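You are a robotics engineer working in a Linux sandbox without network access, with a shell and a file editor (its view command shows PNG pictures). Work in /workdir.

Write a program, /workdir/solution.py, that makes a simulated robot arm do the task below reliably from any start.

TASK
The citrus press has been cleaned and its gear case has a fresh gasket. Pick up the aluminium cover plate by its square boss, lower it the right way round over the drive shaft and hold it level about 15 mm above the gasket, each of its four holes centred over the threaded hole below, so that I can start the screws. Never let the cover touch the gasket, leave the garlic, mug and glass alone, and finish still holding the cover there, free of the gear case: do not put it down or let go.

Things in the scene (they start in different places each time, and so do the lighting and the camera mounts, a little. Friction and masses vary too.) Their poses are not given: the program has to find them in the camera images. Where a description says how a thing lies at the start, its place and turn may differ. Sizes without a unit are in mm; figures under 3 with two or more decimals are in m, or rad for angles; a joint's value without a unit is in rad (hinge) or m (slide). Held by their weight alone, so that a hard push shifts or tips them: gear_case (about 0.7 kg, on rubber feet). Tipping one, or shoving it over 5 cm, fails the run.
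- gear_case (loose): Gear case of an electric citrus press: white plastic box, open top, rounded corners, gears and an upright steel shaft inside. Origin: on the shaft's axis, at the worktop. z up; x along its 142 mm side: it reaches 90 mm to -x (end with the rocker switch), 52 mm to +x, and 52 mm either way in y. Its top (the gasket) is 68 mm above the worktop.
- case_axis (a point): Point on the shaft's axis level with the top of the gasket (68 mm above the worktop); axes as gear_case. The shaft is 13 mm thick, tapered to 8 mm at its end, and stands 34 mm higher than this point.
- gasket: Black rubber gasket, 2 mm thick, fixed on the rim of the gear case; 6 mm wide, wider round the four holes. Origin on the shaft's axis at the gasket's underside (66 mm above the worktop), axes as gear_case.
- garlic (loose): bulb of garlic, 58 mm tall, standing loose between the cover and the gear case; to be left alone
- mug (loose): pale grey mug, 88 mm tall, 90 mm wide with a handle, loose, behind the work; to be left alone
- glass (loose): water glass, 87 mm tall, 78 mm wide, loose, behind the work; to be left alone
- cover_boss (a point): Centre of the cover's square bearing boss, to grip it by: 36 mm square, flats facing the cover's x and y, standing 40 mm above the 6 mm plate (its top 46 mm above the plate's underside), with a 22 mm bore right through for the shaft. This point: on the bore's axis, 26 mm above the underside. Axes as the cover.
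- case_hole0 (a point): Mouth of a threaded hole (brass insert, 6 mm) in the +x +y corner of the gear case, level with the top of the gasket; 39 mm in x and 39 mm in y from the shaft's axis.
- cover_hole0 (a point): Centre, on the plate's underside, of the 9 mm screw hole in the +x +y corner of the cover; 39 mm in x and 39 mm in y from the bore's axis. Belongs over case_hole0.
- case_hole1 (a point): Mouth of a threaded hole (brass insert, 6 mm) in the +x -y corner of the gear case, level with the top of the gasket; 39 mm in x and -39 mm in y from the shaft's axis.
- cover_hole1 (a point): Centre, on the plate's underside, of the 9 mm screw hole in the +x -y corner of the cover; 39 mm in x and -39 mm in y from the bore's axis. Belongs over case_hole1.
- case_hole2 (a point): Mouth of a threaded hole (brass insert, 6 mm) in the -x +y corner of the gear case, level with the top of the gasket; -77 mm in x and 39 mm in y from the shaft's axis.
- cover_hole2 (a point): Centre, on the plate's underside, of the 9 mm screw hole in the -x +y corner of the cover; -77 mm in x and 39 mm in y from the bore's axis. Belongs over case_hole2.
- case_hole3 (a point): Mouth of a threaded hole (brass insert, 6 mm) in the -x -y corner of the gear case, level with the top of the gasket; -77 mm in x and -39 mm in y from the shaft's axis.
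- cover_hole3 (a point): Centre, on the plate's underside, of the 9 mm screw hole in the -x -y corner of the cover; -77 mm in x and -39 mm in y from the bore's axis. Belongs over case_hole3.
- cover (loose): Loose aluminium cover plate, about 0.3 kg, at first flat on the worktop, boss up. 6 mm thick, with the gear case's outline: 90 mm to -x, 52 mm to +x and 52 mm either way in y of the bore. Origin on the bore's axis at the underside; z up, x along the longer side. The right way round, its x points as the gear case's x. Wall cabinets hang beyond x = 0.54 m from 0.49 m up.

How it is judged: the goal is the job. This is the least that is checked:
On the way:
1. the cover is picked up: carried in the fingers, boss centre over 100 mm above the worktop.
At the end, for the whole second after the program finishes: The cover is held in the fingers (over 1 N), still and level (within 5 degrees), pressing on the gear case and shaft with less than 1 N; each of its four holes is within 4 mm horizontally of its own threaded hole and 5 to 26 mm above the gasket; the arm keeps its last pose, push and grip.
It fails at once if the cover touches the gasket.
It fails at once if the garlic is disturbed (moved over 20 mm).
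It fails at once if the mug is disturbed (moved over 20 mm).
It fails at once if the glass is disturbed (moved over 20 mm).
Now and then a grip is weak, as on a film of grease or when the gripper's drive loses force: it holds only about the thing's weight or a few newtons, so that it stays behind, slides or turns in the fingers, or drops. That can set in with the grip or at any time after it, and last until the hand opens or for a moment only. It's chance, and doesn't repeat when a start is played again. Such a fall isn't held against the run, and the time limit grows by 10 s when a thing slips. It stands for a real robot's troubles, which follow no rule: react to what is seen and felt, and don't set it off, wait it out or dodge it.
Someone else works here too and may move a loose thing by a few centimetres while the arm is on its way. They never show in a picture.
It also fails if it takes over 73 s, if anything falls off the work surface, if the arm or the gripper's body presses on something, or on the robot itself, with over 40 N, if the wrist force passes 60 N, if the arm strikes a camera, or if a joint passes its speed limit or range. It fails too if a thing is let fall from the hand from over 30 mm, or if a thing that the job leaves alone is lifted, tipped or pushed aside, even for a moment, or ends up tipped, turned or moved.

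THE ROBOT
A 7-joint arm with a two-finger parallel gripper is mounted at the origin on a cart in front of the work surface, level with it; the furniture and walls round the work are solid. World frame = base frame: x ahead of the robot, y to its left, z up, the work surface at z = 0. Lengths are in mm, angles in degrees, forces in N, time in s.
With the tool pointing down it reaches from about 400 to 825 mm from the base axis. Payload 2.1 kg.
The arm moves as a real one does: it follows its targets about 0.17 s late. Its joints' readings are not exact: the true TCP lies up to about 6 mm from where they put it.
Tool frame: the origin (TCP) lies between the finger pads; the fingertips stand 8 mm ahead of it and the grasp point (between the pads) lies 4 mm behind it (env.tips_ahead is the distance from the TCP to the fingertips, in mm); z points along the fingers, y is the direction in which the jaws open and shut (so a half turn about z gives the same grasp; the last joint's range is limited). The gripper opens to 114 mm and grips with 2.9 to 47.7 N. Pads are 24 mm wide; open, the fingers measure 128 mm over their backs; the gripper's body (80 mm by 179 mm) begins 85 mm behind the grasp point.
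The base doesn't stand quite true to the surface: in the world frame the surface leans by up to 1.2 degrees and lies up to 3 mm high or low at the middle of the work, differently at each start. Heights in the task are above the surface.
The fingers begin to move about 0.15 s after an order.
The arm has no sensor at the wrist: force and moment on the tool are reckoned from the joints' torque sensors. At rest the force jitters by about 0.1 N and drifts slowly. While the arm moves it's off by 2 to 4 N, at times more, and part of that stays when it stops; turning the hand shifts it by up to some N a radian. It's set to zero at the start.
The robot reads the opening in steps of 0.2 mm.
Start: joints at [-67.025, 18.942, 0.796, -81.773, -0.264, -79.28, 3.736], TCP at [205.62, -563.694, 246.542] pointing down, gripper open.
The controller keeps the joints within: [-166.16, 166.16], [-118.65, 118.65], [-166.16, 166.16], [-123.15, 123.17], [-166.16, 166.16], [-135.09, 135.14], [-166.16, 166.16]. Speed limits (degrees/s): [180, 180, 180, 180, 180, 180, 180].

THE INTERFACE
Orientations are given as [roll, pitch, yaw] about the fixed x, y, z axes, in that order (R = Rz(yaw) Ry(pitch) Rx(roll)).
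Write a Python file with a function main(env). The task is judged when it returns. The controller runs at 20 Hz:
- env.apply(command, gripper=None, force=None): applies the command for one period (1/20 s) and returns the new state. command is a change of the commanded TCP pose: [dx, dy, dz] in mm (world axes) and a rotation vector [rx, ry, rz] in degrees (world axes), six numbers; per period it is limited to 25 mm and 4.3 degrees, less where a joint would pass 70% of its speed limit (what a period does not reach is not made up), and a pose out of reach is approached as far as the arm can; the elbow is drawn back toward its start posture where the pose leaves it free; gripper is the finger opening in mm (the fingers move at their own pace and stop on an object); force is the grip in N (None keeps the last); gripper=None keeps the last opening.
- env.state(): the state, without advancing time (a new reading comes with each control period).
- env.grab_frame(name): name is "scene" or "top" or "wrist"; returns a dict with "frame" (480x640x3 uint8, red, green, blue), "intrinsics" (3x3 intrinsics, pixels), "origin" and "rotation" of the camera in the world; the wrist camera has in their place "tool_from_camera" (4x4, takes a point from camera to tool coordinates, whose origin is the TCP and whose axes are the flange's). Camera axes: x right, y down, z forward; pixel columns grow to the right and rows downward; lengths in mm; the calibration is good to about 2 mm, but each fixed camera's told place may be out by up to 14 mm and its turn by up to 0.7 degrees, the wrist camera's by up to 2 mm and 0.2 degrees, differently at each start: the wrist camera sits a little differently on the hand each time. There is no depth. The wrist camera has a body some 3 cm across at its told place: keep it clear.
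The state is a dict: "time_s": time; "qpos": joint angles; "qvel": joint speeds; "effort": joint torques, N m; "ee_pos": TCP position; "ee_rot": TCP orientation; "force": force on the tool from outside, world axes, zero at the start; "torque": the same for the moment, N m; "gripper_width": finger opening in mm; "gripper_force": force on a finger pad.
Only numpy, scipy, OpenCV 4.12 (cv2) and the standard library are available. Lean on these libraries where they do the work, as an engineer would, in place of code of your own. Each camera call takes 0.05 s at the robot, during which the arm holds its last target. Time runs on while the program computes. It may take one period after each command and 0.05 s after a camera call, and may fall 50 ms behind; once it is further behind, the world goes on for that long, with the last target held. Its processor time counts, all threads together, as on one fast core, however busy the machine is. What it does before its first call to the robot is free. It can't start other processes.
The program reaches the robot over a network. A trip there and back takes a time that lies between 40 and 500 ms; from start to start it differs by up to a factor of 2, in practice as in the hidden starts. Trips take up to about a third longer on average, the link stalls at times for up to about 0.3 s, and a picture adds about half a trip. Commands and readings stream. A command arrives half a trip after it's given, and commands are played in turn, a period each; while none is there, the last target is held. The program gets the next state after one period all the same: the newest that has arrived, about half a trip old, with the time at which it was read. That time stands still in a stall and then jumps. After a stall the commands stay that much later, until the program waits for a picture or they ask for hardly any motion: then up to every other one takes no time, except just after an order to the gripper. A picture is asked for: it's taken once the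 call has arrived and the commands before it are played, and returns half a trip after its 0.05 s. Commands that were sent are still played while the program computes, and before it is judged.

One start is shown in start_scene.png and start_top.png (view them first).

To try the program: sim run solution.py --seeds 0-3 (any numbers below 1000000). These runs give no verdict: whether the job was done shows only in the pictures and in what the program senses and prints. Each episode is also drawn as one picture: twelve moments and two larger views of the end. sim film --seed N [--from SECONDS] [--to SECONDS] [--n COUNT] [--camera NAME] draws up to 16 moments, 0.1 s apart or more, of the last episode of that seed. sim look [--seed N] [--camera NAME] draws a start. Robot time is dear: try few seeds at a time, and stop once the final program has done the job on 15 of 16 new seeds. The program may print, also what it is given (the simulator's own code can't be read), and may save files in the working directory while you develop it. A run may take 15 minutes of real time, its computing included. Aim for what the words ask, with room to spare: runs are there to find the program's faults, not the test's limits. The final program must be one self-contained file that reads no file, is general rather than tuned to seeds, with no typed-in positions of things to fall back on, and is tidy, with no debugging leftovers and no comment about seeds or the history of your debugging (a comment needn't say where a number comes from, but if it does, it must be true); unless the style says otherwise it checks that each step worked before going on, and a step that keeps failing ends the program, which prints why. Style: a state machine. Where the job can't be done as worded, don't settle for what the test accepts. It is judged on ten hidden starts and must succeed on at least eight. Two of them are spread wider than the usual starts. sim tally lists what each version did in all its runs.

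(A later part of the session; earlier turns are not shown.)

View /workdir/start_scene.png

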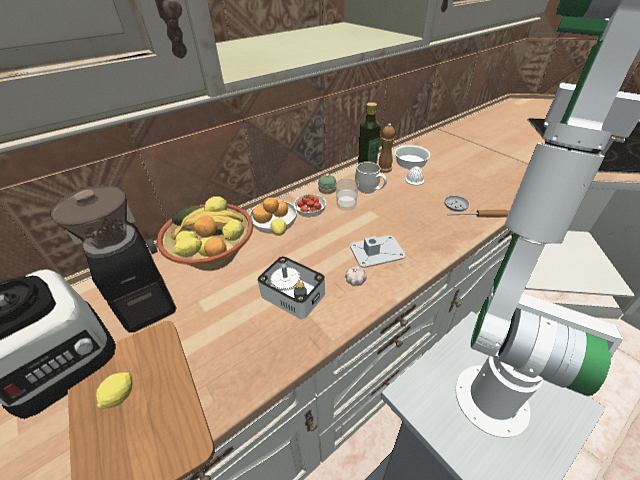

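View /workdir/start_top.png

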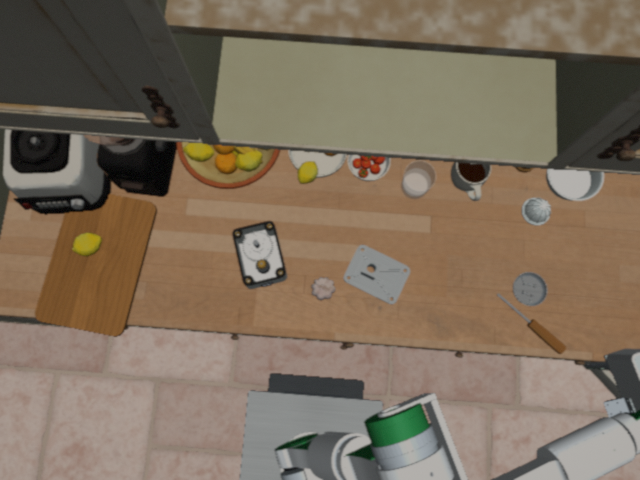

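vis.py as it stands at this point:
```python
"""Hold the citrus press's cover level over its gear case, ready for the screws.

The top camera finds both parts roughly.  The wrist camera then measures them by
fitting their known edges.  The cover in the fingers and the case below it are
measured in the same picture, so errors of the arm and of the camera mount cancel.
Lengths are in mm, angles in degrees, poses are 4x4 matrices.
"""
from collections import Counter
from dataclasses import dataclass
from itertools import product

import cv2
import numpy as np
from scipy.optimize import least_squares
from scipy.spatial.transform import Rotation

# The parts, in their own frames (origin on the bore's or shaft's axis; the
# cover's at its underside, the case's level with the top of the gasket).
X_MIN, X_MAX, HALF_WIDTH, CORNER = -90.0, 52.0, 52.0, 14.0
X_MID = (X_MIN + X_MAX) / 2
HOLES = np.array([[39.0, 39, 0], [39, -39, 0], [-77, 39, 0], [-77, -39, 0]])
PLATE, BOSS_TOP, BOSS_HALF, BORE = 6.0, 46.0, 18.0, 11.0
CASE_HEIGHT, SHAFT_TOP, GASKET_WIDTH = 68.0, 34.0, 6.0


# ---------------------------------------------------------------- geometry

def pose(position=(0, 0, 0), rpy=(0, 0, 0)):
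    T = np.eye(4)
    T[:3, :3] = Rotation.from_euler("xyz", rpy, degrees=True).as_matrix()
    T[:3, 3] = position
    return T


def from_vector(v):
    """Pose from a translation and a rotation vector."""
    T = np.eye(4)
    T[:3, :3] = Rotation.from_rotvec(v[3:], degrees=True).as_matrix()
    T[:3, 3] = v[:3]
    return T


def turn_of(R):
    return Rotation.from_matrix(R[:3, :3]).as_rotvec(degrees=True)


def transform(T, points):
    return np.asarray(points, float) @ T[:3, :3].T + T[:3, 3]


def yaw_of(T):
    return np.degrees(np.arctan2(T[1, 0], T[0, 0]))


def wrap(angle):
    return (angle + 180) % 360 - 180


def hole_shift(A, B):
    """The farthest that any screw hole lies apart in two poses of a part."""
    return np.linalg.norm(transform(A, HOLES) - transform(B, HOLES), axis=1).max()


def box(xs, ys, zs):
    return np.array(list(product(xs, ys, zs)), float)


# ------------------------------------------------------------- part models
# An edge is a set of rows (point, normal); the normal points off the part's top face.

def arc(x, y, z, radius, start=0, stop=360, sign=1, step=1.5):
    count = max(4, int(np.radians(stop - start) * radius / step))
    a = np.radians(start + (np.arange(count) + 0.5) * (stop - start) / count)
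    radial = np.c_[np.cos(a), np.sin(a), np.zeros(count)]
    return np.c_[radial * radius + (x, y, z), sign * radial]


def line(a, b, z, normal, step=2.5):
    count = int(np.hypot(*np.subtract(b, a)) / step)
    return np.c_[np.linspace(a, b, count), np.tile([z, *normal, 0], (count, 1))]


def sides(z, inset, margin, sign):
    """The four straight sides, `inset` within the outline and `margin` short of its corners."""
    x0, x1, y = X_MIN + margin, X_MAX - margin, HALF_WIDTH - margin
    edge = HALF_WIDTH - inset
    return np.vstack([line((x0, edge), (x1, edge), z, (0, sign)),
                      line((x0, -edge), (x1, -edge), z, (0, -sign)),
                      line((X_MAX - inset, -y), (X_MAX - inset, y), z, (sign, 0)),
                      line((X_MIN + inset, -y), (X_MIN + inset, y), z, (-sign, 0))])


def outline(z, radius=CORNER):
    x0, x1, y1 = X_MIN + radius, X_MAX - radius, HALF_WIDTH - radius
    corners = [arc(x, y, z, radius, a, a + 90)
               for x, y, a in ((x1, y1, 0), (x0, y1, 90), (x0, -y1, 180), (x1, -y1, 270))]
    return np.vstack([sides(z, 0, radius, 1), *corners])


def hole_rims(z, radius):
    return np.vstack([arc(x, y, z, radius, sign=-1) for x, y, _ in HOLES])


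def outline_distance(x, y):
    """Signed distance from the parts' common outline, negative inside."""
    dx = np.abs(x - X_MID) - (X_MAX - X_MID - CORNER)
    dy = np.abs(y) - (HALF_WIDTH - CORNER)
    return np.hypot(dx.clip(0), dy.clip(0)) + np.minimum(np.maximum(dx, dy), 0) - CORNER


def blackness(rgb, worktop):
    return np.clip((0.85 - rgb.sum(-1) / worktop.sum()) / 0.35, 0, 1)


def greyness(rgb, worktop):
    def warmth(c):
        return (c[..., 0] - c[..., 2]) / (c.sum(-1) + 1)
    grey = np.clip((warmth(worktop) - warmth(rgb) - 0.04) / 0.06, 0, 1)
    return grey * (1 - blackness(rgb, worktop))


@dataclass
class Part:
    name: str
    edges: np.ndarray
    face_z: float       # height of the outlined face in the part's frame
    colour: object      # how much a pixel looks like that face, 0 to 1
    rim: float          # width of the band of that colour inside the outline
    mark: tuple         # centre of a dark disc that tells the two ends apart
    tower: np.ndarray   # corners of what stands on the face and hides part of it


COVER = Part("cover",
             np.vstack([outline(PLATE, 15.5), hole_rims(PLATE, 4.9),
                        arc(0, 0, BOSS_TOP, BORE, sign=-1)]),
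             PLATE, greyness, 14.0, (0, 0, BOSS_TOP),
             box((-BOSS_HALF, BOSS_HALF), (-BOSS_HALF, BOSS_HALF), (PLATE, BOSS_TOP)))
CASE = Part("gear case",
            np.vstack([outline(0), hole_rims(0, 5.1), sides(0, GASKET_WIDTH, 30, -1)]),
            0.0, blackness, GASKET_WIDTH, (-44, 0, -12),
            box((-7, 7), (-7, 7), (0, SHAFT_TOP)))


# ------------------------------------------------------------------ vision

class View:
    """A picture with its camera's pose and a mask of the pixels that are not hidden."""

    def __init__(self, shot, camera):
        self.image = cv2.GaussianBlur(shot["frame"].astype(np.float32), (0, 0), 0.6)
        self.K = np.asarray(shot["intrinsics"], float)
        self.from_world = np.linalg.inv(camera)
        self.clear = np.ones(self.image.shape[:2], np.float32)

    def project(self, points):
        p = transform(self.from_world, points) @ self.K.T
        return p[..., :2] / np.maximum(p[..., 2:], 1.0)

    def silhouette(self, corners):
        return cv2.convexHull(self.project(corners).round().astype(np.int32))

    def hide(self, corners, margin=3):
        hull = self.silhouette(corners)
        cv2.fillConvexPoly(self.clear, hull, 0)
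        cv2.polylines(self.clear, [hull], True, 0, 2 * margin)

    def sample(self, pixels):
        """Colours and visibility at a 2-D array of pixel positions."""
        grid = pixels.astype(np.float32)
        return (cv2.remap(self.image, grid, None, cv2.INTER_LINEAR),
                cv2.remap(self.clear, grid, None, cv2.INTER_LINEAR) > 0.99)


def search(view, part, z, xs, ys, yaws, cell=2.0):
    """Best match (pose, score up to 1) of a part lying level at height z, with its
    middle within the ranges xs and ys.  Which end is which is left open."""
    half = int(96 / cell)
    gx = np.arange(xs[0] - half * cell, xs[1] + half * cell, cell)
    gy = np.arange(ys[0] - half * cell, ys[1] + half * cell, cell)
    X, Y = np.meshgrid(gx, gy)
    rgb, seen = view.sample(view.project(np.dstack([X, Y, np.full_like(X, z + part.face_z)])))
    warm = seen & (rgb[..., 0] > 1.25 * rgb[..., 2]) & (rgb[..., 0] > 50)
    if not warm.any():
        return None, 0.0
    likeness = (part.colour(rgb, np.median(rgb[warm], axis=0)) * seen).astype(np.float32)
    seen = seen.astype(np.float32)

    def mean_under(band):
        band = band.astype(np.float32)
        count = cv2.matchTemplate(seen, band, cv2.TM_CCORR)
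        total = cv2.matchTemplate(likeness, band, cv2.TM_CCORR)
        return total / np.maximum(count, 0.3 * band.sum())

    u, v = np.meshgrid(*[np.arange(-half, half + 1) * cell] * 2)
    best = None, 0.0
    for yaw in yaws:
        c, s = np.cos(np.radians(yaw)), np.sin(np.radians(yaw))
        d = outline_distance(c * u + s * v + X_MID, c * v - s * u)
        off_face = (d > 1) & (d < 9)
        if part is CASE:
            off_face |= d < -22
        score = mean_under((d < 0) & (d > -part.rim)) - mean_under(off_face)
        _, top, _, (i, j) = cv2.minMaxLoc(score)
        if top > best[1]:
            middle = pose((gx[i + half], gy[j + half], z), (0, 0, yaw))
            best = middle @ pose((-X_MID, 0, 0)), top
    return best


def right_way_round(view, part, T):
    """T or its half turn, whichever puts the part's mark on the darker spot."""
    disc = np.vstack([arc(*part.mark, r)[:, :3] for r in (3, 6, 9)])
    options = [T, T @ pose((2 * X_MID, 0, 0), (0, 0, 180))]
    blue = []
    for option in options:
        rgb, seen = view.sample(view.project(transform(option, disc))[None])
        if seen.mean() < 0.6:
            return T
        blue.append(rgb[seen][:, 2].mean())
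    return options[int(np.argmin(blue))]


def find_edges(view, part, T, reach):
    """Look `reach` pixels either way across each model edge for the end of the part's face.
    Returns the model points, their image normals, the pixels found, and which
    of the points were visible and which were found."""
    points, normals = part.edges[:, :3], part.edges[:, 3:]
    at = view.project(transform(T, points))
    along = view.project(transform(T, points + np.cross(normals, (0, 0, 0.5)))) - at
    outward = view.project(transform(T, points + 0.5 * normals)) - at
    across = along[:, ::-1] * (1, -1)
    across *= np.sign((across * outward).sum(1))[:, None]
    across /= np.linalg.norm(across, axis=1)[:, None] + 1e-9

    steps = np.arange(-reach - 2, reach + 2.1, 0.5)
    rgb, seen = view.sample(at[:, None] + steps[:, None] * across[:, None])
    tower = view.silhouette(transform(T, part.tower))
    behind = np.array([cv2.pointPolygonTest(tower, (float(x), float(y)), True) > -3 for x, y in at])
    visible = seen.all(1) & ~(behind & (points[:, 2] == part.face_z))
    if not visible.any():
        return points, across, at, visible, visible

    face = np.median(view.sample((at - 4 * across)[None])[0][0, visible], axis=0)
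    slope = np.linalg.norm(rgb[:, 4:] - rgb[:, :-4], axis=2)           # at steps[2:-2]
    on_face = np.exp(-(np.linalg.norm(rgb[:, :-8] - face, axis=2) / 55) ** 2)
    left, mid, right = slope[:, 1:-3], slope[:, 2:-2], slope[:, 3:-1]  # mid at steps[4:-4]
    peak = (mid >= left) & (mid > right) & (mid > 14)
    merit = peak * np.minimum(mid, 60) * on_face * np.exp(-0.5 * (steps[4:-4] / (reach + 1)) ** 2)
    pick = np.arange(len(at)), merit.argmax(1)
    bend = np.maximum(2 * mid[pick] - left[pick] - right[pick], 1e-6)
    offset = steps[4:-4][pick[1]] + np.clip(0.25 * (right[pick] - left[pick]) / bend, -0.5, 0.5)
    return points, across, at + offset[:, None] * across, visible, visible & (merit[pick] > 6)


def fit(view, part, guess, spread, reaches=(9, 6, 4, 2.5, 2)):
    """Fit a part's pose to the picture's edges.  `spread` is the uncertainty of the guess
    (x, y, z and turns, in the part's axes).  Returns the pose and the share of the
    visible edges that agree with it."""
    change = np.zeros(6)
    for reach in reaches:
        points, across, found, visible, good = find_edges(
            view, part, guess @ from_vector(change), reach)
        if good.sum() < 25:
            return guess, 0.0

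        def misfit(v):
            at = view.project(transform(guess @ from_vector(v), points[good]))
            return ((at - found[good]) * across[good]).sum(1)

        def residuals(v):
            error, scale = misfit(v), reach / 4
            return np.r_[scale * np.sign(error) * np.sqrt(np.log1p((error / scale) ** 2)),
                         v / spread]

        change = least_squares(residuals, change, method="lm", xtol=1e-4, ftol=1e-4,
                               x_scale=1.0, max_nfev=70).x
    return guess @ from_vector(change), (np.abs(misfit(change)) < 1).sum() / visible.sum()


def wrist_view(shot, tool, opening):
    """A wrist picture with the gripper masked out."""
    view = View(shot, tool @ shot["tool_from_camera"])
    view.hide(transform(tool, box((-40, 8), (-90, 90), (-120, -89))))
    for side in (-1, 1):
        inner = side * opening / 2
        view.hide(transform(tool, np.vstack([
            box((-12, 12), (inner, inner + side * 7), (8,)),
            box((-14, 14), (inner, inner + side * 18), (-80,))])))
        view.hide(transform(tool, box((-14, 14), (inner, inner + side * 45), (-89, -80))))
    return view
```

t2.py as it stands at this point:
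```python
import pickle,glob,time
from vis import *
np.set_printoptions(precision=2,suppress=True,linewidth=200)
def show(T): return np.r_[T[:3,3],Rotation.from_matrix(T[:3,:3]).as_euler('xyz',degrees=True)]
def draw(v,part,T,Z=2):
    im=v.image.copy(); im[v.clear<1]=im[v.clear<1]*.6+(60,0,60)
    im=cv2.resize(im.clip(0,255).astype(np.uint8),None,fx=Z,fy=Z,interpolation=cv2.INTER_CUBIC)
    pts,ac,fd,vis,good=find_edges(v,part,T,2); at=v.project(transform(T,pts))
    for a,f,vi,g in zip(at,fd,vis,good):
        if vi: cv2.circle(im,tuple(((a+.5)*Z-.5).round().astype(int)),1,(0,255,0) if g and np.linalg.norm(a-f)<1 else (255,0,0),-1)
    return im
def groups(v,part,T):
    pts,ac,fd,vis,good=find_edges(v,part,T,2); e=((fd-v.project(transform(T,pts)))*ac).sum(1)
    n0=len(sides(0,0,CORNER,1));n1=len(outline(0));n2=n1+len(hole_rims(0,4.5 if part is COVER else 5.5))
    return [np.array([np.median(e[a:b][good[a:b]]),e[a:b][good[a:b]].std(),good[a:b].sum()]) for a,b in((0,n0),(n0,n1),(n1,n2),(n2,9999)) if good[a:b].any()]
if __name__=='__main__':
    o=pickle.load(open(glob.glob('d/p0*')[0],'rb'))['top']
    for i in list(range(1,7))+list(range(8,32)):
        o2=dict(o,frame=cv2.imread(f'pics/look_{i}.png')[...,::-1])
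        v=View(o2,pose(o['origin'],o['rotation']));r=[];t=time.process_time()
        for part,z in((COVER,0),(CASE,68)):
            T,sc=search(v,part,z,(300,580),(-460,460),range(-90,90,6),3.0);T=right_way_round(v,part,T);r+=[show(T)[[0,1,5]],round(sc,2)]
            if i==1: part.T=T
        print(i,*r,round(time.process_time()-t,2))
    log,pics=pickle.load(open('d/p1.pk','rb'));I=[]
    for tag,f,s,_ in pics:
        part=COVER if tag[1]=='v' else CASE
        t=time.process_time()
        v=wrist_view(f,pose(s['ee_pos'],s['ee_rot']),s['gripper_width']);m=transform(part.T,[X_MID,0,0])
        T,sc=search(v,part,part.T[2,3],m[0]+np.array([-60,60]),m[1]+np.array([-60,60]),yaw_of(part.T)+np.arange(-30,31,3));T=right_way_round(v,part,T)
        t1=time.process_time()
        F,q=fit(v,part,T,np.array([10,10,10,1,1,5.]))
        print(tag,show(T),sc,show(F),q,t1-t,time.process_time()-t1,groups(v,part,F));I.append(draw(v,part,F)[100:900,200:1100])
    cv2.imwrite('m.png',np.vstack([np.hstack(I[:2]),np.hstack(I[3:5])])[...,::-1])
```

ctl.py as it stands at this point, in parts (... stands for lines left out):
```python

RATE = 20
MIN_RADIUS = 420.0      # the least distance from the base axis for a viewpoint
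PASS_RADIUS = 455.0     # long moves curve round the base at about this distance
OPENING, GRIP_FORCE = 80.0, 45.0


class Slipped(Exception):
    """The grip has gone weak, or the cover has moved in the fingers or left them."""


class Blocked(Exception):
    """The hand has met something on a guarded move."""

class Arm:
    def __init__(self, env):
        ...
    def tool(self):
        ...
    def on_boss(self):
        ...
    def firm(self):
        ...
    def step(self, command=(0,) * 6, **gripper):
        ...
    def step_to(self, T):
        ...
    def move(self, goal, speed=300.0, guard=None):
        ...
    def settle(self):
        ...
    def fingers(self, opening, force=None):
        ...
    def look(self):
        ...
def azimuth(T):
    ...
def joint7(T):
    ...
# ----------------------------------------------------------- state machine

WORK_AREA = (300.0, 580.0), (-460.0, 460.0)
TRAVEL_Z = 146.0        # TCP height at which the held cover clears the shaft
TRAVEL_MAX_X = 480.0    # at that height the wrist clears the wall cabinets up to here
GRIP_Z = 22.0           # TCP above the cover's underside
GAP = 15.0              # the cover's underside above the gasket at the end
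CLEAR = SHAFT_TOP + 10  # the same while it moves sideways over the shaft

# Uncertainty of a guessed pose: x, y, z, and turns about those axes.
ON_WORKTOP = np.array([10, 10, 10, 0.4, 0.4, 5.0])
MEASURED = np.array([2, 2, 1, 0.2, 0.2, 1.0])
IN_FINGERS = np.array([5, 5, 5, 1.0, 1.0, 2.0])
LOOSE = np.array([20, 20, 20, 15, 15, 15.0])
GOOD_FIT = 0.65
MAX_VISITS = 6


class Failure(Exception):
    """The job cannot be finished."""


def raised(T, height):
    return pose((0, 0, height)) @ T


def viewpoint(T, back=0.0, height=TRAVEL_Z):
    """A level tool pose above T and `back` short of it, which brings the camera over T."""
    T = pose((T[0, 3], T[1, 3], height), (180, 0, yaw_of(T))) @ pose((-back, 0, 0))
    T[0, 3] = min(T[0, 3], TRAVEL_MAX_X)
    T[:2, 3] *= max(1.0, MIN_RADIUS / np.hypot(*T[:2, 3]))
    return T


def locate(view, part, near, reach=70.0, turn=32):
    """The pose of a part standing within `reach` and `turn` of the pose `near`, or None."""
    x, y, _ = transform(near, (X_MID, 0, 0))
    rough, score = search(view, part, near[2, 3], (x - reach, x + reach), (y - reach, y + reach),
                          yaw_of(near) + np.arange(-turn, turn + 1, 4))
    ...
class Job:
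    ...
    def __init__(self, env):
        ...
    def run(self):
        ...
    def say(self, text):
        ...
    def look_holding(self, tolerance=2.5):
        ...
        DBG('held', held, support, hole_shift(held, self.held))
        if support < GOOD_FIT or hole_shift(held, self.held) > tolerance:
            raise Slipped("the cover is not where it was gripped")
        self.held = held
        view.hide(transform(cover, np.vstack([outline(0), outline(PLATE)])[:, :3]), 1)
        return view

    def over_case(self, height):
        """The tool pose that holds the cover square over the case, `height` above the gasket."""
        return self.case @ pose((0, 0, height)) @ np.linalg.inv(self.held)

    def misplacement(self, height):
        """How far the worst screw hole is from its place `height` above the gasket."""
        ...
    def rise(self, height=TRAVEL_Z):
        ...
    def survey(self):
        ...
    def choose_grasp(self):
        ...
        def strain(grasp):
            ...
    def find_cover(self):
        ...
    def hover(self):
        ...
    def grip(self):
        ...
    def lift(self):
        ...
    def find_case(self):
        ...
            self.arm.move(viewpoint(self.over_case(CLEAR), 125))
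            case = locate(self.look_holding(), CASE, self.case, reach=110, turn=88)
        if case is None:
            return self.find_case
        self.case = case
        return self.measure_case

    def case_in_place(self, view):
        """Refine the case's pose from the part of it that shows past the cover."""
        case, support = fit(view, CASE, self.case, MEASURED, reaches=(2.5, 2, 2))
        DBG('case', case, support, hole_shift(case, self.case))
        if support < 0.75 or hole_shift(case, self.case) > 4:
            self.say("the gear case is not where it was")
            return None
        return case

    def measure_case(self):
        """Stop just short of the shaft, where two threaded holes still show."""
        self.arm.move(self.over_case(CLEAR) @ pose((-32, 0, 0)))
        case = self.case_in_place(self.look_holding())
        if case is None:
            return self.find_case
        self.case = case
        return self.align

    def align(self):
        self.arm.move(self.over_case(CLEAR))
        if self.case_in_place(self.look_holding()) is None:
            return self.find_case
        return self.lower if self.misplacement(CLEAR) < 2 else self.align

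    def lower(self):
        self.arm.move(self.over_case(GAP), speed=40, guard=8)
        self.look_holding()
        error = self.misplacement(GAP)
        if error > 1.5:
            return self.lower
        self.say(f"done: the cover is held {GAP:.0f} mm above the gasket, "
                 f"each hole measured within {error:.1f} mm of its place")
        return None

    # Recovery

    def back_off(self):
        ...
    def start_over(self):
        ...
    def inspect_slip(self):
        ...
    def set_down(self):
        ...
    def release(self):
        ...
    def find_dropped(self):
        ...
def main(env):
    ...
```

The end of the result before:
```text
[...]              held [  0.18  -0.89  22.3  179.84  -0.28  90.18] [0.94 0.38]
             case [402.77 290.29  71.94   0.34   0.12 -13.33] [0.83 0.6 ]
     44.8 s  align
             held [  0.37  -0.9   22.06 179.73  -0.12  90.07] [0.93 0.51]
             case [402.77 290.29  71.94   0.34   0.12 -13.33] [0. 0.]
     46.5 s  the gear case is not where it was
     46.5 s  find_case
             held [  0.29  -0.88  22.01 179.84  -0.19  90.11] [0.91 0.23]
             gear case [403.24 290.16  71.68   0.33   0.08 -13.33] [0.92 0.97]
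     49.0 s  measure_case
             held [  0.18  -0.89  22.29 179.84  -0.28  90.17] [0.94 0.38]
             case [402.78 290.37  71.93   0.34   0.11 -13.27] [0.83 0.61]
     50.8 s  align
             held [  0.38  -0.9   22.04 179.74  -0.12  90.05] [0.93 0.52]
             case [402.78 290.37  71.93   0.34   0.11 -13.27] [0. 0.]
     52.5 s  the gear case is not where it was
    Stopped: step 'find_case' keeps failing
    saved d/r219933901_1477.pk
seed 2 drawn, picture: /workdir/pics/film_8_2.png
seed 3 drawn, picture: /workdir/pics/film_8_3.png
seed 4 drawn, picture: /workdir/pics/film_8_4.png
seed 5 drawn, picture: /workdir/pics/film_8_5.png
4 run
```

```bash
cd /workdir; python3 - <<'E'
s=open('vis.py').read()
s=s.replace("visible = seen.all(1) & ~(behind","visible = seen[:, np.abs(steps) <= 2.5].all(1) & ~(behind")
s=s.replace("(at - 4 * across)","(at - 2.5 * across)")
s=s.replace("(mid > right) & (mid > 14)","(mid > right) & (mid > 14) & seen[:, :-8] & seen[:, 8:]")
open('vis.py','w').write(s)
E
cat vis.py ctl.py > lib.py; cat > t3.py <<'E'
import pickle,sys
import lib; from lib import *
lib.DBG=lambda *a:None
np.set_printoptions(precision=2,suppress=True,linewidth=200)
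exec(open('t2.py').read().split("if __name__")[0].split("linewidth=200)")[1])
I=[]
for fn,turn in (('d/r219939217_1475.pk',90),('d/r219941459_1474.pk',90),('d/r219938782_1473.pk',-90),('d/r219933901_1477.pk',90)):
    log,pics=pickle.load(open(fn,'rb')); held=pose((0,-1,22),(180,0,turn))
    o=pics[0][1];v=View(o,pose(o['origin'],o['rotation']));case=right_way_round(v,CASE,search(v,CASE,68,*WORK_AREA,range(-90,90,6),3.0)[0])
    for k in (6,7,8):
        _,f,s=pics[k];tool=pose(s['ee_pos'],s['ee_rot']);v=wrist_view(f,tool,36)
        cover,q=fit(v,COVER,tool@held,IN_FINGERS)
        if k==7: a=draw(v,COVER,cover,2)
        v.hide(transform(cover, np.vstack([outline(0), outline(PLATE)])[:, :3]), 1)
        if k==6: case=locate(v,CASE,case);continue
        c,q2=fit(v,CASE,case,MEASURED,(2.5,2,2));print(k,show(c),round(q,2),round(q2,2),round(hole_shift(c,case),2),find_edges(v,CASE,c,2)[3].sum(),[round(fit(v,CASE,case@pose(d),MEASURED,(2.5,2,2))[1],2) for d in((20,0,0),(-20,0,0),(8,0,0),(0,5,0),(0,-5,0),(0,20,0),(0,-20,0))])
        I.append(draw(v,CASE,c,3)[330:730,450:1400]);case=c
cv2.imwrite('m.png',np.vstack([np.hstack(I[i:i+2]) for i in (0,2,4,6)])[...,::-1]);cv2.imwrite('m2.png',a[...,::-1])
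E
python3 t3.py
```

View /workdir/m.png

View /workdir/m2.png

```text
7 [ 489.64 -324.05   63.28    0.18    0.09  -24.37] 0.86 0.83 0.73 167 [0.0, np.float64(0.36), np.float64(0.34), np.float64(0.2), np.float64(0.18), 0.0, np.float64(0.12)]
8 [ 489.78 -323.88   63.23    0.18    0.09  -24.38] 0.87 1.0 0.24 52 [0.0, np.float64(0.77), np.float64(0.82), np.float64(0.52), 0.0, 0.0, 0.0]
7 [479.05 263.51  66.88   0.09  -0.27   3.83] 0.82 0.83 0.75 168 [np.float64(0.26), np.float64(0.3), np.float64(0.33), np.float64(0.2), np.float64(0.18), 0.0, 0.0]
8 [479.15 263.65  66.98   0.1   -0.27   3.76] 0.92 0.98 0.3 53 [0.0, np.float64(0.76), np.float64(0.77), np.float64(0.61), 0.0, 0.0, 0.0]
7 [508.7  255.06  69.54  -0.1    0.19  -0.72] 0.89 0.83 1.09 167 [np.float64(0.32), np.float64(0.29), np.float64(0.36), np.float64(0.18), np.float64(0.19), 0.0, 0.0]
8 [508.4  254.76  69.45  -0.1    0.19  -0.88] 0.93 0.96 0.58 53 [np.float64(0.63), np.float64(0.72), np.float64(0.83), 0.0, np.float64(0.62), 0.0, 0.0]
7 [402.78 290.3   71.88   0.31   0.11 -13.27] 0.94 0.83 0.51 168 [np.float64(0.28), np.float64(0.35), np.float64(0.34), np.float64(0.23), np.float64(0.18), 0.0, 0.0]
8 [403.19 290.36  71.86   0.31   0.11 -13.2 ] 0.93 1.0 0.48 51 [0.0, np.float64(0.81), np.float64(0.8), np.float64(0.6), 0.0, 0.0, 0.0]
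```

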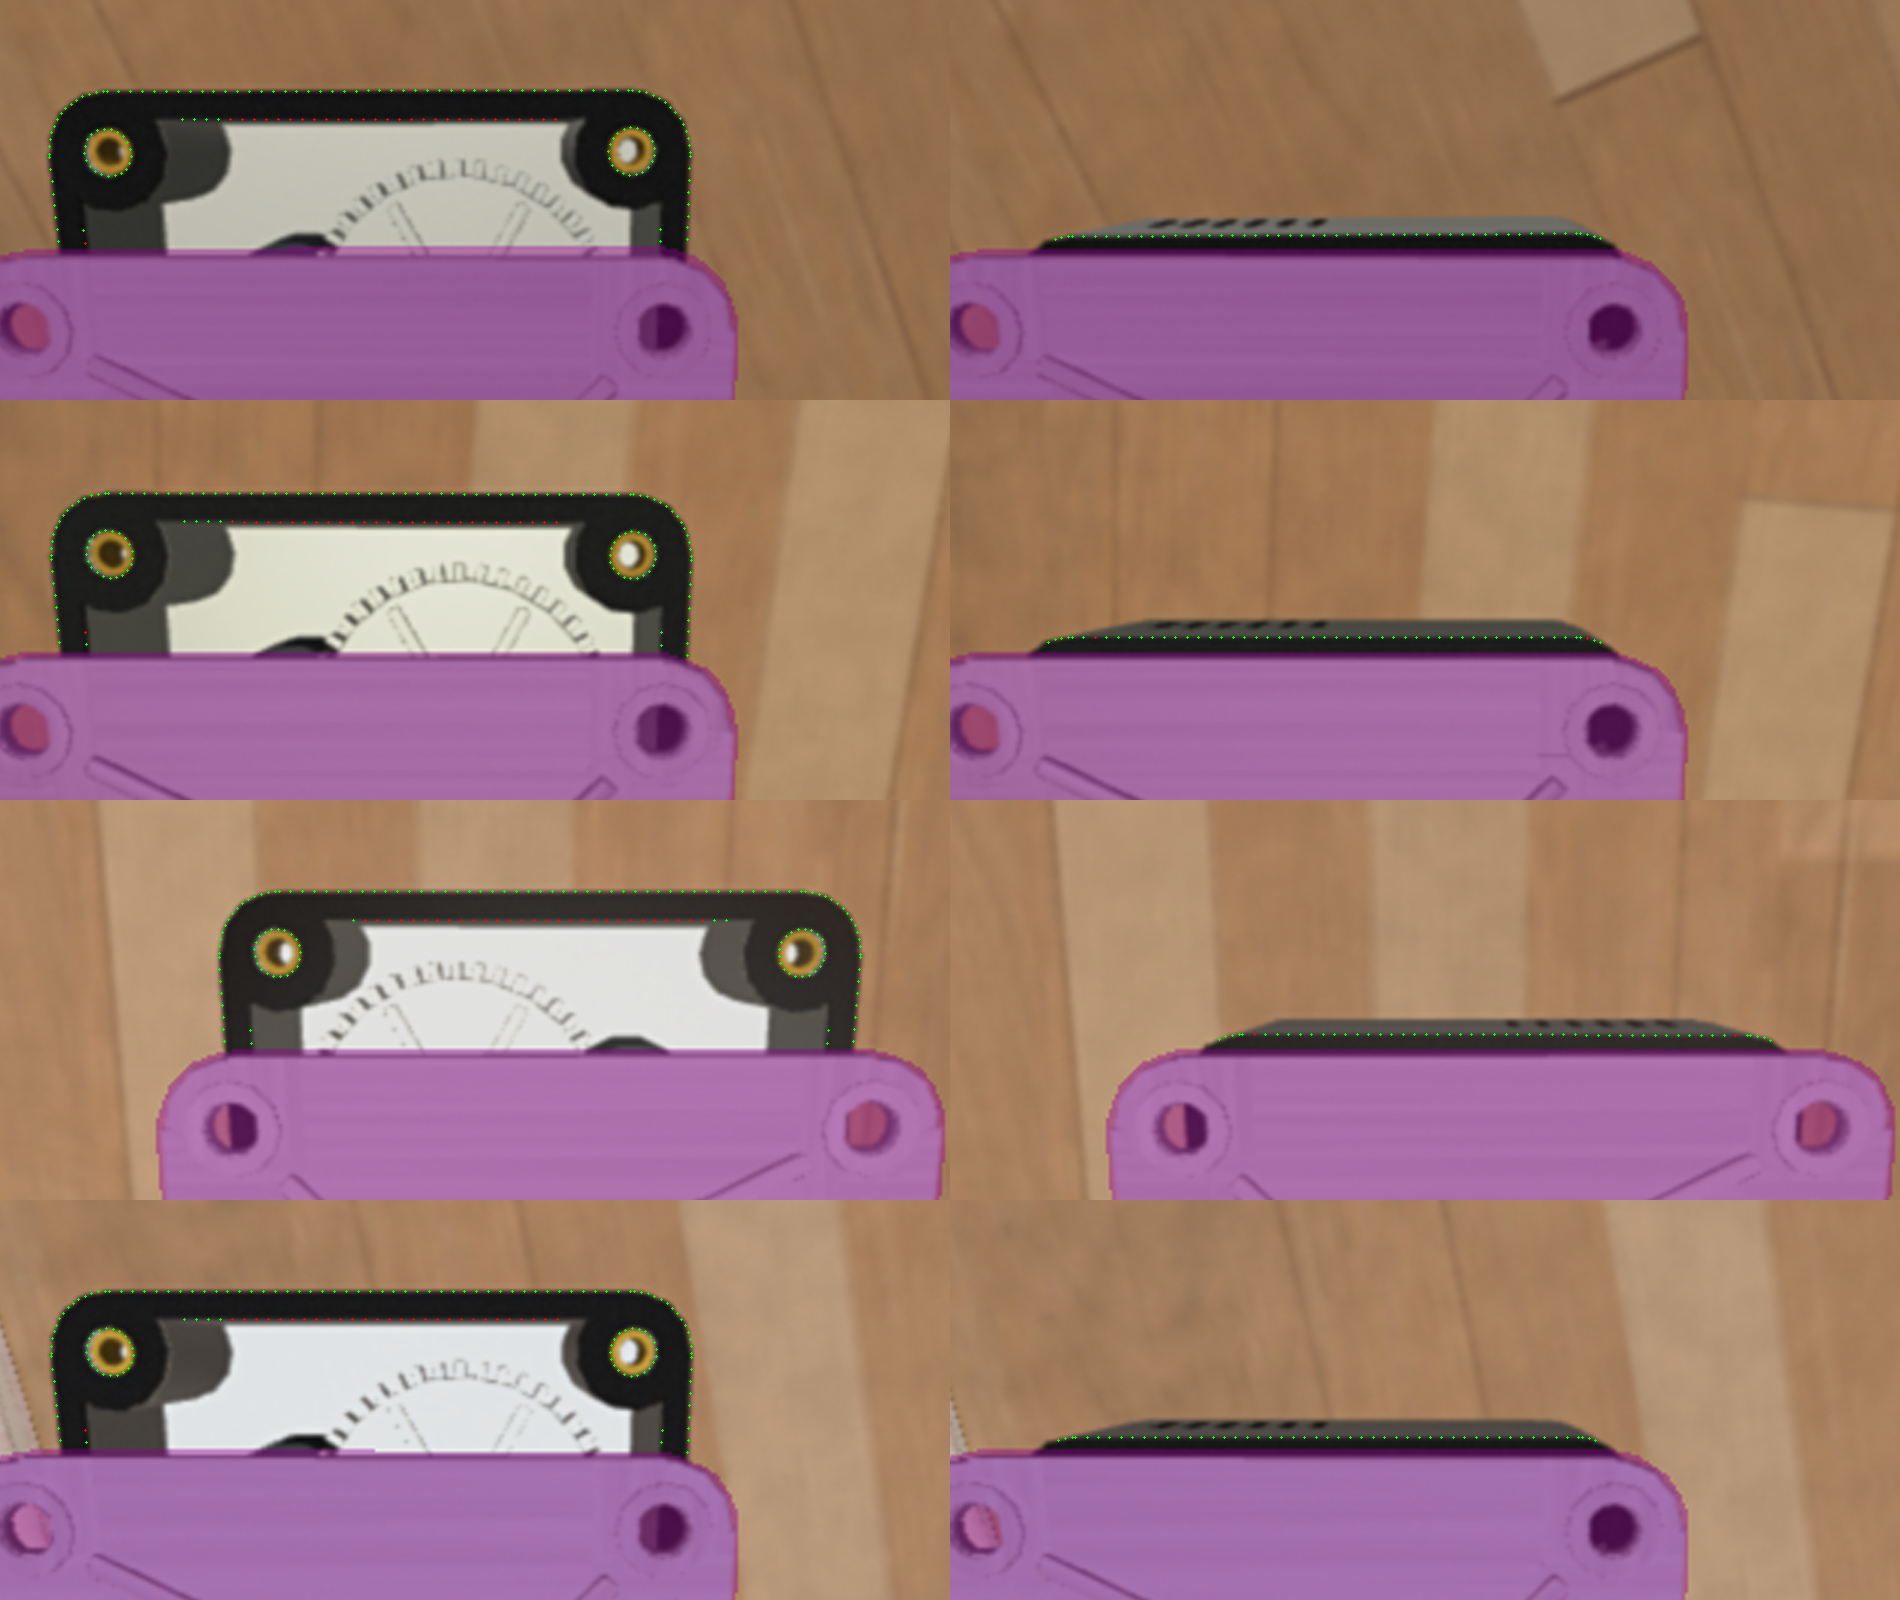

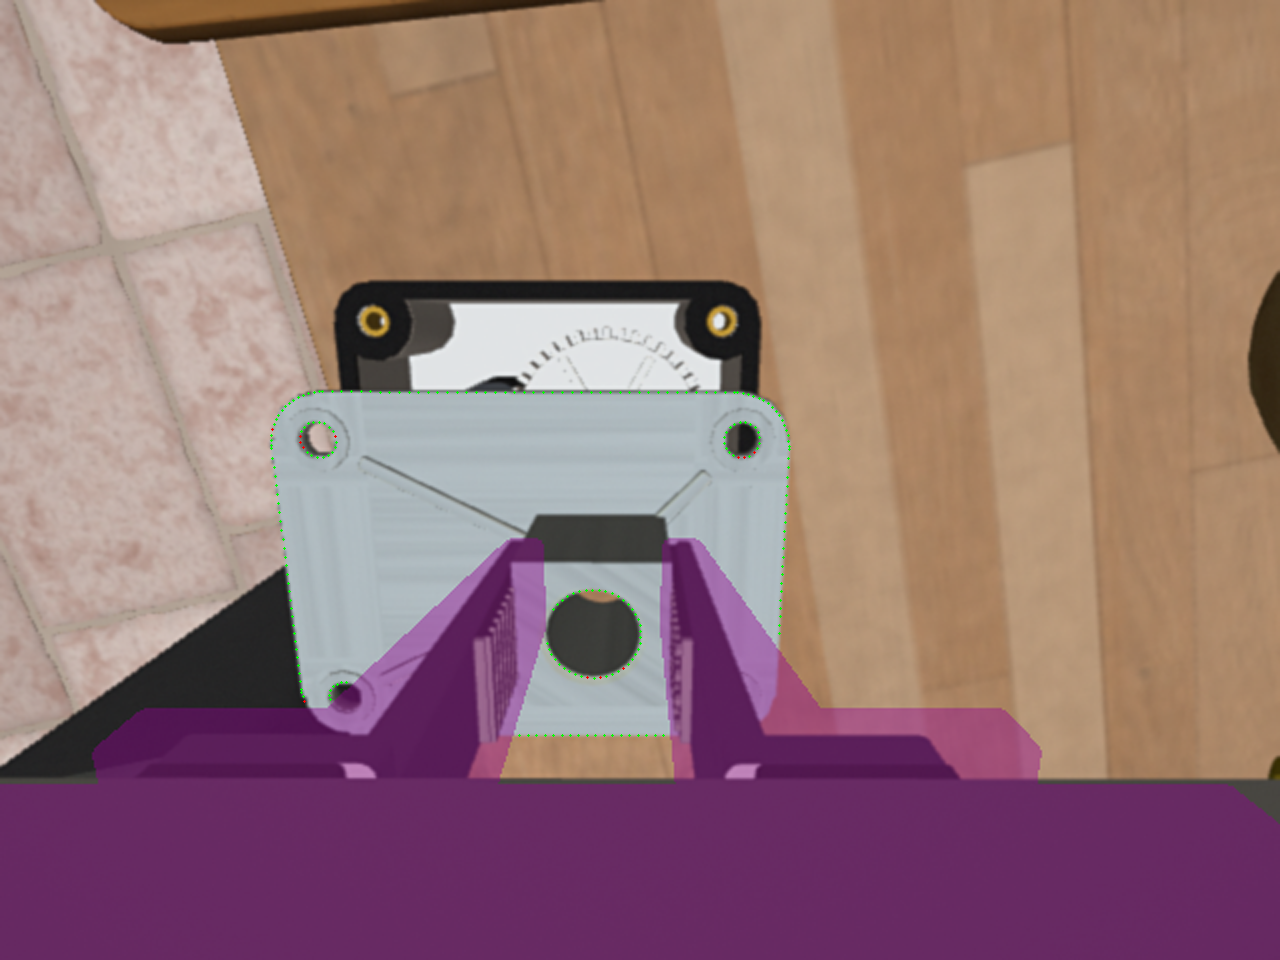

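```bash
cd /workdir; python3 - <<'E'
s=open('vis.py').read()
a=s.index("def sides(");b=s.index("def hole_rims")
s=s[:a]+'''def outline(z, radius=CORNER):
    x0, x1, y1 = X_MIN + radius, X_MAX - radius, HALF_WIDTH - radius
    return np.vstack([
        line((x0, HALF_WIDTH), (x1, HALF_WIDTH), z, (0, 1)),
        line((x0, -HALF_WIDTH), (x1, -HALF_WIDTH), z, (0, -1)),
        line((X_MAX, -y1), (X_MAX, y1), z, (1, 0)),
        line((X_MIN, -y1), (X_MIN, y1), z, (-1, 0)),
        *(arc(x, y, z, radius, a, a + 90)
          for x, y, a in ((x1, y1, 0), (x0, y1, 90), (x0, -y1, 180), (x1, -y1, 270)))])


'''+s[b:]
s=s.replace(", sides(0, GASKET_WIDTH, 30, -1)]","]")
s=s.replace('''    warm = seen & (rgb[..., 0] > 1.25 * rgb[..., 2]) & (rgb[..., 0] > 50)
    if not warm.any():
        return None, 0.0
    likeness = (part.colour(rgb, np.median(rgb[warm], axis=0)) * seen).astype(np.float32)
''','''    likeness = (part.colour(rgb, worktop_colour(rgb[seen])) * seen).astype(np.float32)
''')
s=s.replace('''def blackness(''','''def worktop_colour(rgb):
    """The median of the wood-coloured pixels."""
    wood = rgb[(rgb[..., 0] > 1.25 * rgb[..., 2]) & (rgb[..., 0] > 50)]
    if not len(wood):
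        raise Failure("the camera does not show the worktop")
    return np.median(wood, axis=0)


def blackness(''')
s=s.replace('''

# ---------------------------------------------------------------- geometry''','''

class Failure(Exception):
    """The job cannot be finished."""


class Slipped(Exception):
    """The grip has gone weak, or the cover has moved in the fingers or left them."""


class Blocked(Exception):
    """The hand has met something on a guarded move."""


# ---------------------------------------------------------------- geometry''')
s=s.replace('''def wrist_view(''','''def gasket_shows(view, case):
    """Whether the picture is black all along the stretch of gasket that should be in sight."""
    rim = outline(0)
    middle = rim[:, :3] - GASKET_WIDTH / 2 * rim[:, 3:]
    rgb, seen = view.sample(view.project(transform(case, middle))[None])
    black = blackness(rgb[seen], worktop_colour(view.image[::8, ::8])) > 0.5
    DBG('gasket', case, len(black), black.mean(), rgb[seen].sum(-1).max() / worktop_colour(view.image[::8, ::8]).sum())
    return len(black) > 25 and black.mean() > 0.95


def wrist_view(''')
open('vis.py','w').write(s)
s=open('ctl.py').read()
a=s.index("class Slipped");b=s.index("class Arm");s=s[:a]+s[b:]
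a=s.index("class Failure");b=s.index("def raised");s=s[:a]+s[b:]
a=s.index("    def case_in_place");b=s.index("    def lower")
s=s[:a]+'''    def measure_case(self):
        """Stop just short of the shaft, where two threaded holes still show."""
        self.arm.move(self.over_case(CLEAR, back=32))
        case, support = fit(self.look_holding(), CASE, self.case, MEASURED, reaches=(4, 2.5, 2))
        DBG('case', case, support, hole_shift(case, self.case))
        if support < 0.8 or hole_shift(case, self.case) > 4:
            self.say("the gear case is not where it was")
            return self.find_case
        self.case = case
        return self.align

    def align(self):
        """Bring the bore over the shaft, just far enough back to leave the gasket in sight."""
        self.arm.move(self.over_case(CLEAR, back=PEEK))
        view = self.look_holding()
        if self.misplacement(CLEAR, back=PEEK) > 2:
            return self.align
        if not gasket_shows(view, self.case):
            self.say("the gear case is not where it was")
            return self.find_case
        return self.lower

'''+s[b:]
a=s.index("    def over_case");b=s.index("    def rise")
s=s[:a]+'''    def over_case(self, height, back=0.0):
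        """The tool pose that holds the cover square over the case, `height` above the gasket,
        or `back` short of there."""
        return self.case @ pose((0, 0, height)) @ np.linalg.inv(self.held) @ pose((-back, 0, 0))

    def misplacement(self, height, back=0.0):
        """How far the cover's worst screw hole is from where `over_case` would put it."""
        DBG('rel', np.linalg.inv(self.case) @ self.arm.tool @ self.held)
        return hole_shift(self.arm.tool @ self.held, self.over_case(height, back) @ self.held)

'''+s[b:]
s=s.replace("CLEAR = SHAFT_TOP + 10  # the same while it moves sideways over the shaft","CLEAR = SHAFT_TOP + 9   # the same while it moves sideways over the shaft\nPEEK = 3.5              # offset that leaves the gasket in sight past the cover's edge")
open('ctl.py','w').write(s)
E
cat vis.py ctl.py rec.py > dev.py; sim run dev.py --seeds 6-9 | tee o1.txt
```

```text
seed 6: ran (30.44 s, 0.65 s of it while the program computed)
  peaks (forces smoothed over 0.04 s; joint_speed as a share of its limit): {'wrist_N': 2.61, 'joint_speed': 0.21}
  printed:
      0.0 s  survey
             cover [477.9  228.01   0.     0.     0.    -6.  ] [0.85]
             gear case [ 498.9  -182.99   68.      0.      0.     -6.  ] [0.69]
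      0.0 s  find_cover
             cover [480.25 225.92   5.88  -0.21   0.8   -5.7 ] [0.85 1.  ]
      6.0 s  hover
             cover [480.3  225.99   5.6   -0.3    0.96  -5.67] [0.94 1.  ]
      8.6 s  grip
             pre [  0.11   0.17  22.06 179.94  -0.22  90.06] [0.91 0.39]
     12.5 s  lift
             held [  0.18  -0.8   22.1  179.95  -0.3   89.96] [0.9  1.05]
             held [  0.19  -0.78  22.13 179.93  -0.31  89.96] [0.91 0.06]
     16.8 s  find_case
             held [  0.35  -0.8   22.06 179.89  -0.24  89.88] [0.91 0.26]
             gear case [ 497.1  -185.9    72.45   -0.05    0.19   -8.19] [0.91 1.  ]
     22.6 s  measure_case
             held [  0.28  -0.81  22.12 179.92  -0.27  89.92] [0.91 0.14]
             case [ 496.66 -186.06   72.54   -0.05    0.21   -8.09] [0.99 0.61]
     24.7 s  align
             held [  0.58  -0.84  21.88 179.81  -0.09  89.74] [0.92 0.61]
             rel [-0.05 -3.23 43.21 -0.11 -0.18  0.18] []
             gasket [ 496.66 -186.06   72.54   -0.05    0.21   -8.09] [58.    1.    0.22]
     26.6 s  lower
             held [  0.49  -0.85  21.97 179.81  -0.16  89.84] [0.92 0.23]
             rel [ 0.01  0.1  14.82  0.02  0.07 -0.11] []
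     28.9 s  done: the cover is held 15 mm above the gasket, each hole measured within 0.3 mm of its place
    saved d/r220038258_1596.pk
seed 7: ran (28.6 s, 0.68 s of it while the program computed)
  peaks (forces smoothed over 0.04 s; joint_speed as a share of its limit): {'wrist_N': 2.67, 'joint_speed': 0.42}
  printed:
      0.0 s  survey
             cover [ 478.45 -156.5     0.      0.      0.     30.  ] [0.86]
             gear case [480.07 299.13  68.     0.     0.   -18.  ] [0.76]
      0.0 s  find_cover
             cover [ 475.25 -160.15   -0.66    0.23   -0.57   27.39] [0.93 1.  ]
      6.3 s  hover
             cover [ 475.48 -160.45   -0.99    0.14   -0.43   27.37] [0.97 1.  ]
      8.8 s  grip
             pre [   0.25   -0.22   22.06 -179.91    0.09   89.99] [0.9  0.25]
     12.8 s  lift
             held [   0.38   -1.78   21.96 -179.87    0.03   89.95] [0.91 1.61]
             held [   0.37   -1.75   21.93 -179.85    0.02   89.97] [0.91 0.07]
     16.6 s  find_case
             held [   0.4    -1.75   21.77 -179.88    0.09   89.93] [0.91 0.23]
             gear case [483.47 297.24  74.35   0.14   0.   -16.48] [0.89 1.  ]
     20.9 s  measure_case
             held [   0.33   -1.78   21.91 -179.87    0.06   89.96] [0.91 0.19]
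             case [483.22 297.04  74.62   0.14   0.03 -16.51] [1.   0.43]
     23.0 s  align
             held [   0.41   -1.78   21.87 -179.88    0.1    89.89] [0.89 0.16]
             rel [ 0.01 -3.39 43.04 -0.01 -0.04  0.07] []
             gasket [483.22 297.04  74.62   0.14   0.03 -16.51] [59.    1.    0.21]
     24.9 s  lower
             held [   0.57   -1.78   21.72 -179.94    0.21   89.89] [0.93 0.31]
             rel [-0.17 -0.03 14.98 -0.08 -0.09 -0.  ] []
     27.1 s  done: the cover is held 15 mm above the gasket, each hole measured within 0.3 mm of its place
    saved d/r220036687_1598.pk
seed 8: ran (31.32 s, 0.7 s of it while the program computed)
  peaks (forces smoothed over 0.04 s; joint_speed as a share of its limit): {'wrist_N': 2.92, 'joint_speed': 0.38}; upsets: ['cover was moved 16 mm at 3.9 s']
  printed:
      0.0 s  survey
             cover [465.58 208.05   0.     0.     0.   -12.  ] [0.8]
             gear case [ 477.07 -214.13   68.      0.      0.     18.  ] [0.79]
      0.0 s  find_cover
             cover [476.1  226.14   0.8    0.22   0.33 -13.03] [0.93 1.  ]
      6.4 s  hover
             cover [477.2  225.36   0.57   0.16   0.46 -13.19] [0.93 0.99]
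      9.0 s  grip
             pre [ -0.17   0.16  22.18 179.9   -0.17 -90.06] [0.92 0.4 ]
     12.9 s  lift
             held [  0.01  -1.54  21.45 179.5    0.66 -89.76] [0.85 2.2 ]
             held [  0.01  -1.43  21.29 179.25   1.07 -89.76] [0.89 0.63]
     16.8 s  find_case
             held [ -0.02  -1.53  21.27 179.48   0.94 -89.66] [0.88 0.41]
             gear case [ 476.65 -209.64   69.22    0.07    0.09   15.65] [0.91 1.  ]
     22.0 s  measure_case
             held [ -0.1   -1.48  21.26 179.36   1.07 -89.73] [0.88 0.25]
             case [ 476.64 -209.27   69.21    0.07    0.1    15.58] [1.   0.48]
     24.4 s  align
             held [ -0.07  -1.47  21.27 179.37   1.06 -89.7 ] [0.88 0.05]
             rel [ 0.27  3.39 42.52  0.03  0.05 -0.  ] []
             gasket [ 476.64 -209.27   69.21    0.07    0.1    15.58] [59.    1.    0.22]
     26.1 s  lower
             held [   0.04   -1.82   21.85 -179.83    0.    -89.77] [0.93 1.88]
             rel [-0.1   0.14 14.16  0.82  1.08  0.07] []
     28.4 s  lower
             held [   0.01   -1.86   21.93 -179.72   -0.15  -89.78] [0.92 0.27]
             rel [ 0.13  0.39 15.17  0.1   0.13  0.05] []
     29.9 s  done: the cover is held 15 mm above the gasket, each hole measured within 0.5 mm of its place
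    saved d/r220037516_1597.pk
seed 9: ran (42.91 s, 0.99 s of it while the program computed)
  peaks (forces smoothed over 0.04 s; joint_speed as a share of its limit): {'wrist_N': 3.64, 'joint_speed': 0.3}; upsets: ['cover was moved 22 mm at 2.6 s']
  printed:
      0.0 s  survey
             cover [ 471.71 -196.88    0.      0.      0.     48.  ] [0.89]
             gear case [516.07 274.87  68.     0.     0.    18.  ] [0.82]
      0.0 s  find_cover
             cover [ 437.39 -213.51    3.27    0.47    0.83   47.22] [0.92 1.  ]
      4.9 s  hover
             cover [ 438.14 -213.25    3.03    0.47    0.76   47.17] [0.97 1.  ]
      7.7 s  grip
             pre [  -0.03   -0.16   22.13 -179.9    -0.19  -90.11] [0.94 0.71]
     10.7 s  lift
             held [   0.61   -0.39   21.74 -179.83   -0.24  -90.04] [0.94 0.84]
             held [   0.63   -0.41   21.74 -179.8    -0.22  -90.03] [0.94 0.05]
     14.6 s  find_case
     15.4 s  slip: fingers at 36 mm and 22 N
     15.4 s  inspect_slip
             slid [   0.08   -0.46   27.78 -178.9    -0.06  -89.92] [0.93]
     17.0 s  set_down
     19.0 s  release
     20.8 s  hover
             cover [ 437.71 -213.11    2.91    0.54    0.74   47.26] [0.97 1.  ]
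     22.7 s  grip
             pre [   0.01    0.14   22.16 -179.9    -0.21  -90.02] [0.93 0.36]
     25.7 s  lift
             held [   0.11   -0.39   22.02 -179.82   -0.22  -89.94] [0.94 0.64]
             held [   0.1    -0.41   22.03 -179.81   -0.19  -89.93] [0.93 0.06]
     29.7 s  find_case
             held [   0.26   -0.32   22.04 -179.89   -0.23  -89.95] [0.93 0.23]
             gear case [504.27 268.63  67.47   0.03   0.24  15.19] [0.91 0.99]
     35.1 s  measure_case
             held [   0.26   -0.32   22.04 -179.94   -0.25  -89.95] [0.92 0.06]
             case [504.55 268.76  67.16   0.05   0.25  15.02] [1.   0.59]
     37.4 s  align
             held [   0.42   -0.35   21.94 -179.81   -0.23  -89.94] [0.93 0.28]
             rel [ 0.32  3.4  43.09  0.13 -0.03 -0.02] []
             gasket [504.55 268.76  67.16   0.05   0.25  15.02] [57.    1.    0.46]
     39.2 s  lower
             held [   0.3    -0.33   22.06 -179.8    -0.26  -89.95] [0.9 0.2]
             rel [ 0.22  0.22 14.69  0.01  0.04  0.02] []
     41.4 s  done: the cover is held 15 mm above the gasket, each hole measured within 0.5 mm of its place
    saved d/r220051691_1599.pk
seed 6 drawn, picture: /workdir/pics/film_12_6.png
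seed 7 drawn, picture: /workdir/pics/film_12_7.png
seed 8 drawn, picture: /workdir/pics/film_12_8.png
seed 9 drawn, picture: /workdir/pics/film_12_9.png
4 run
```

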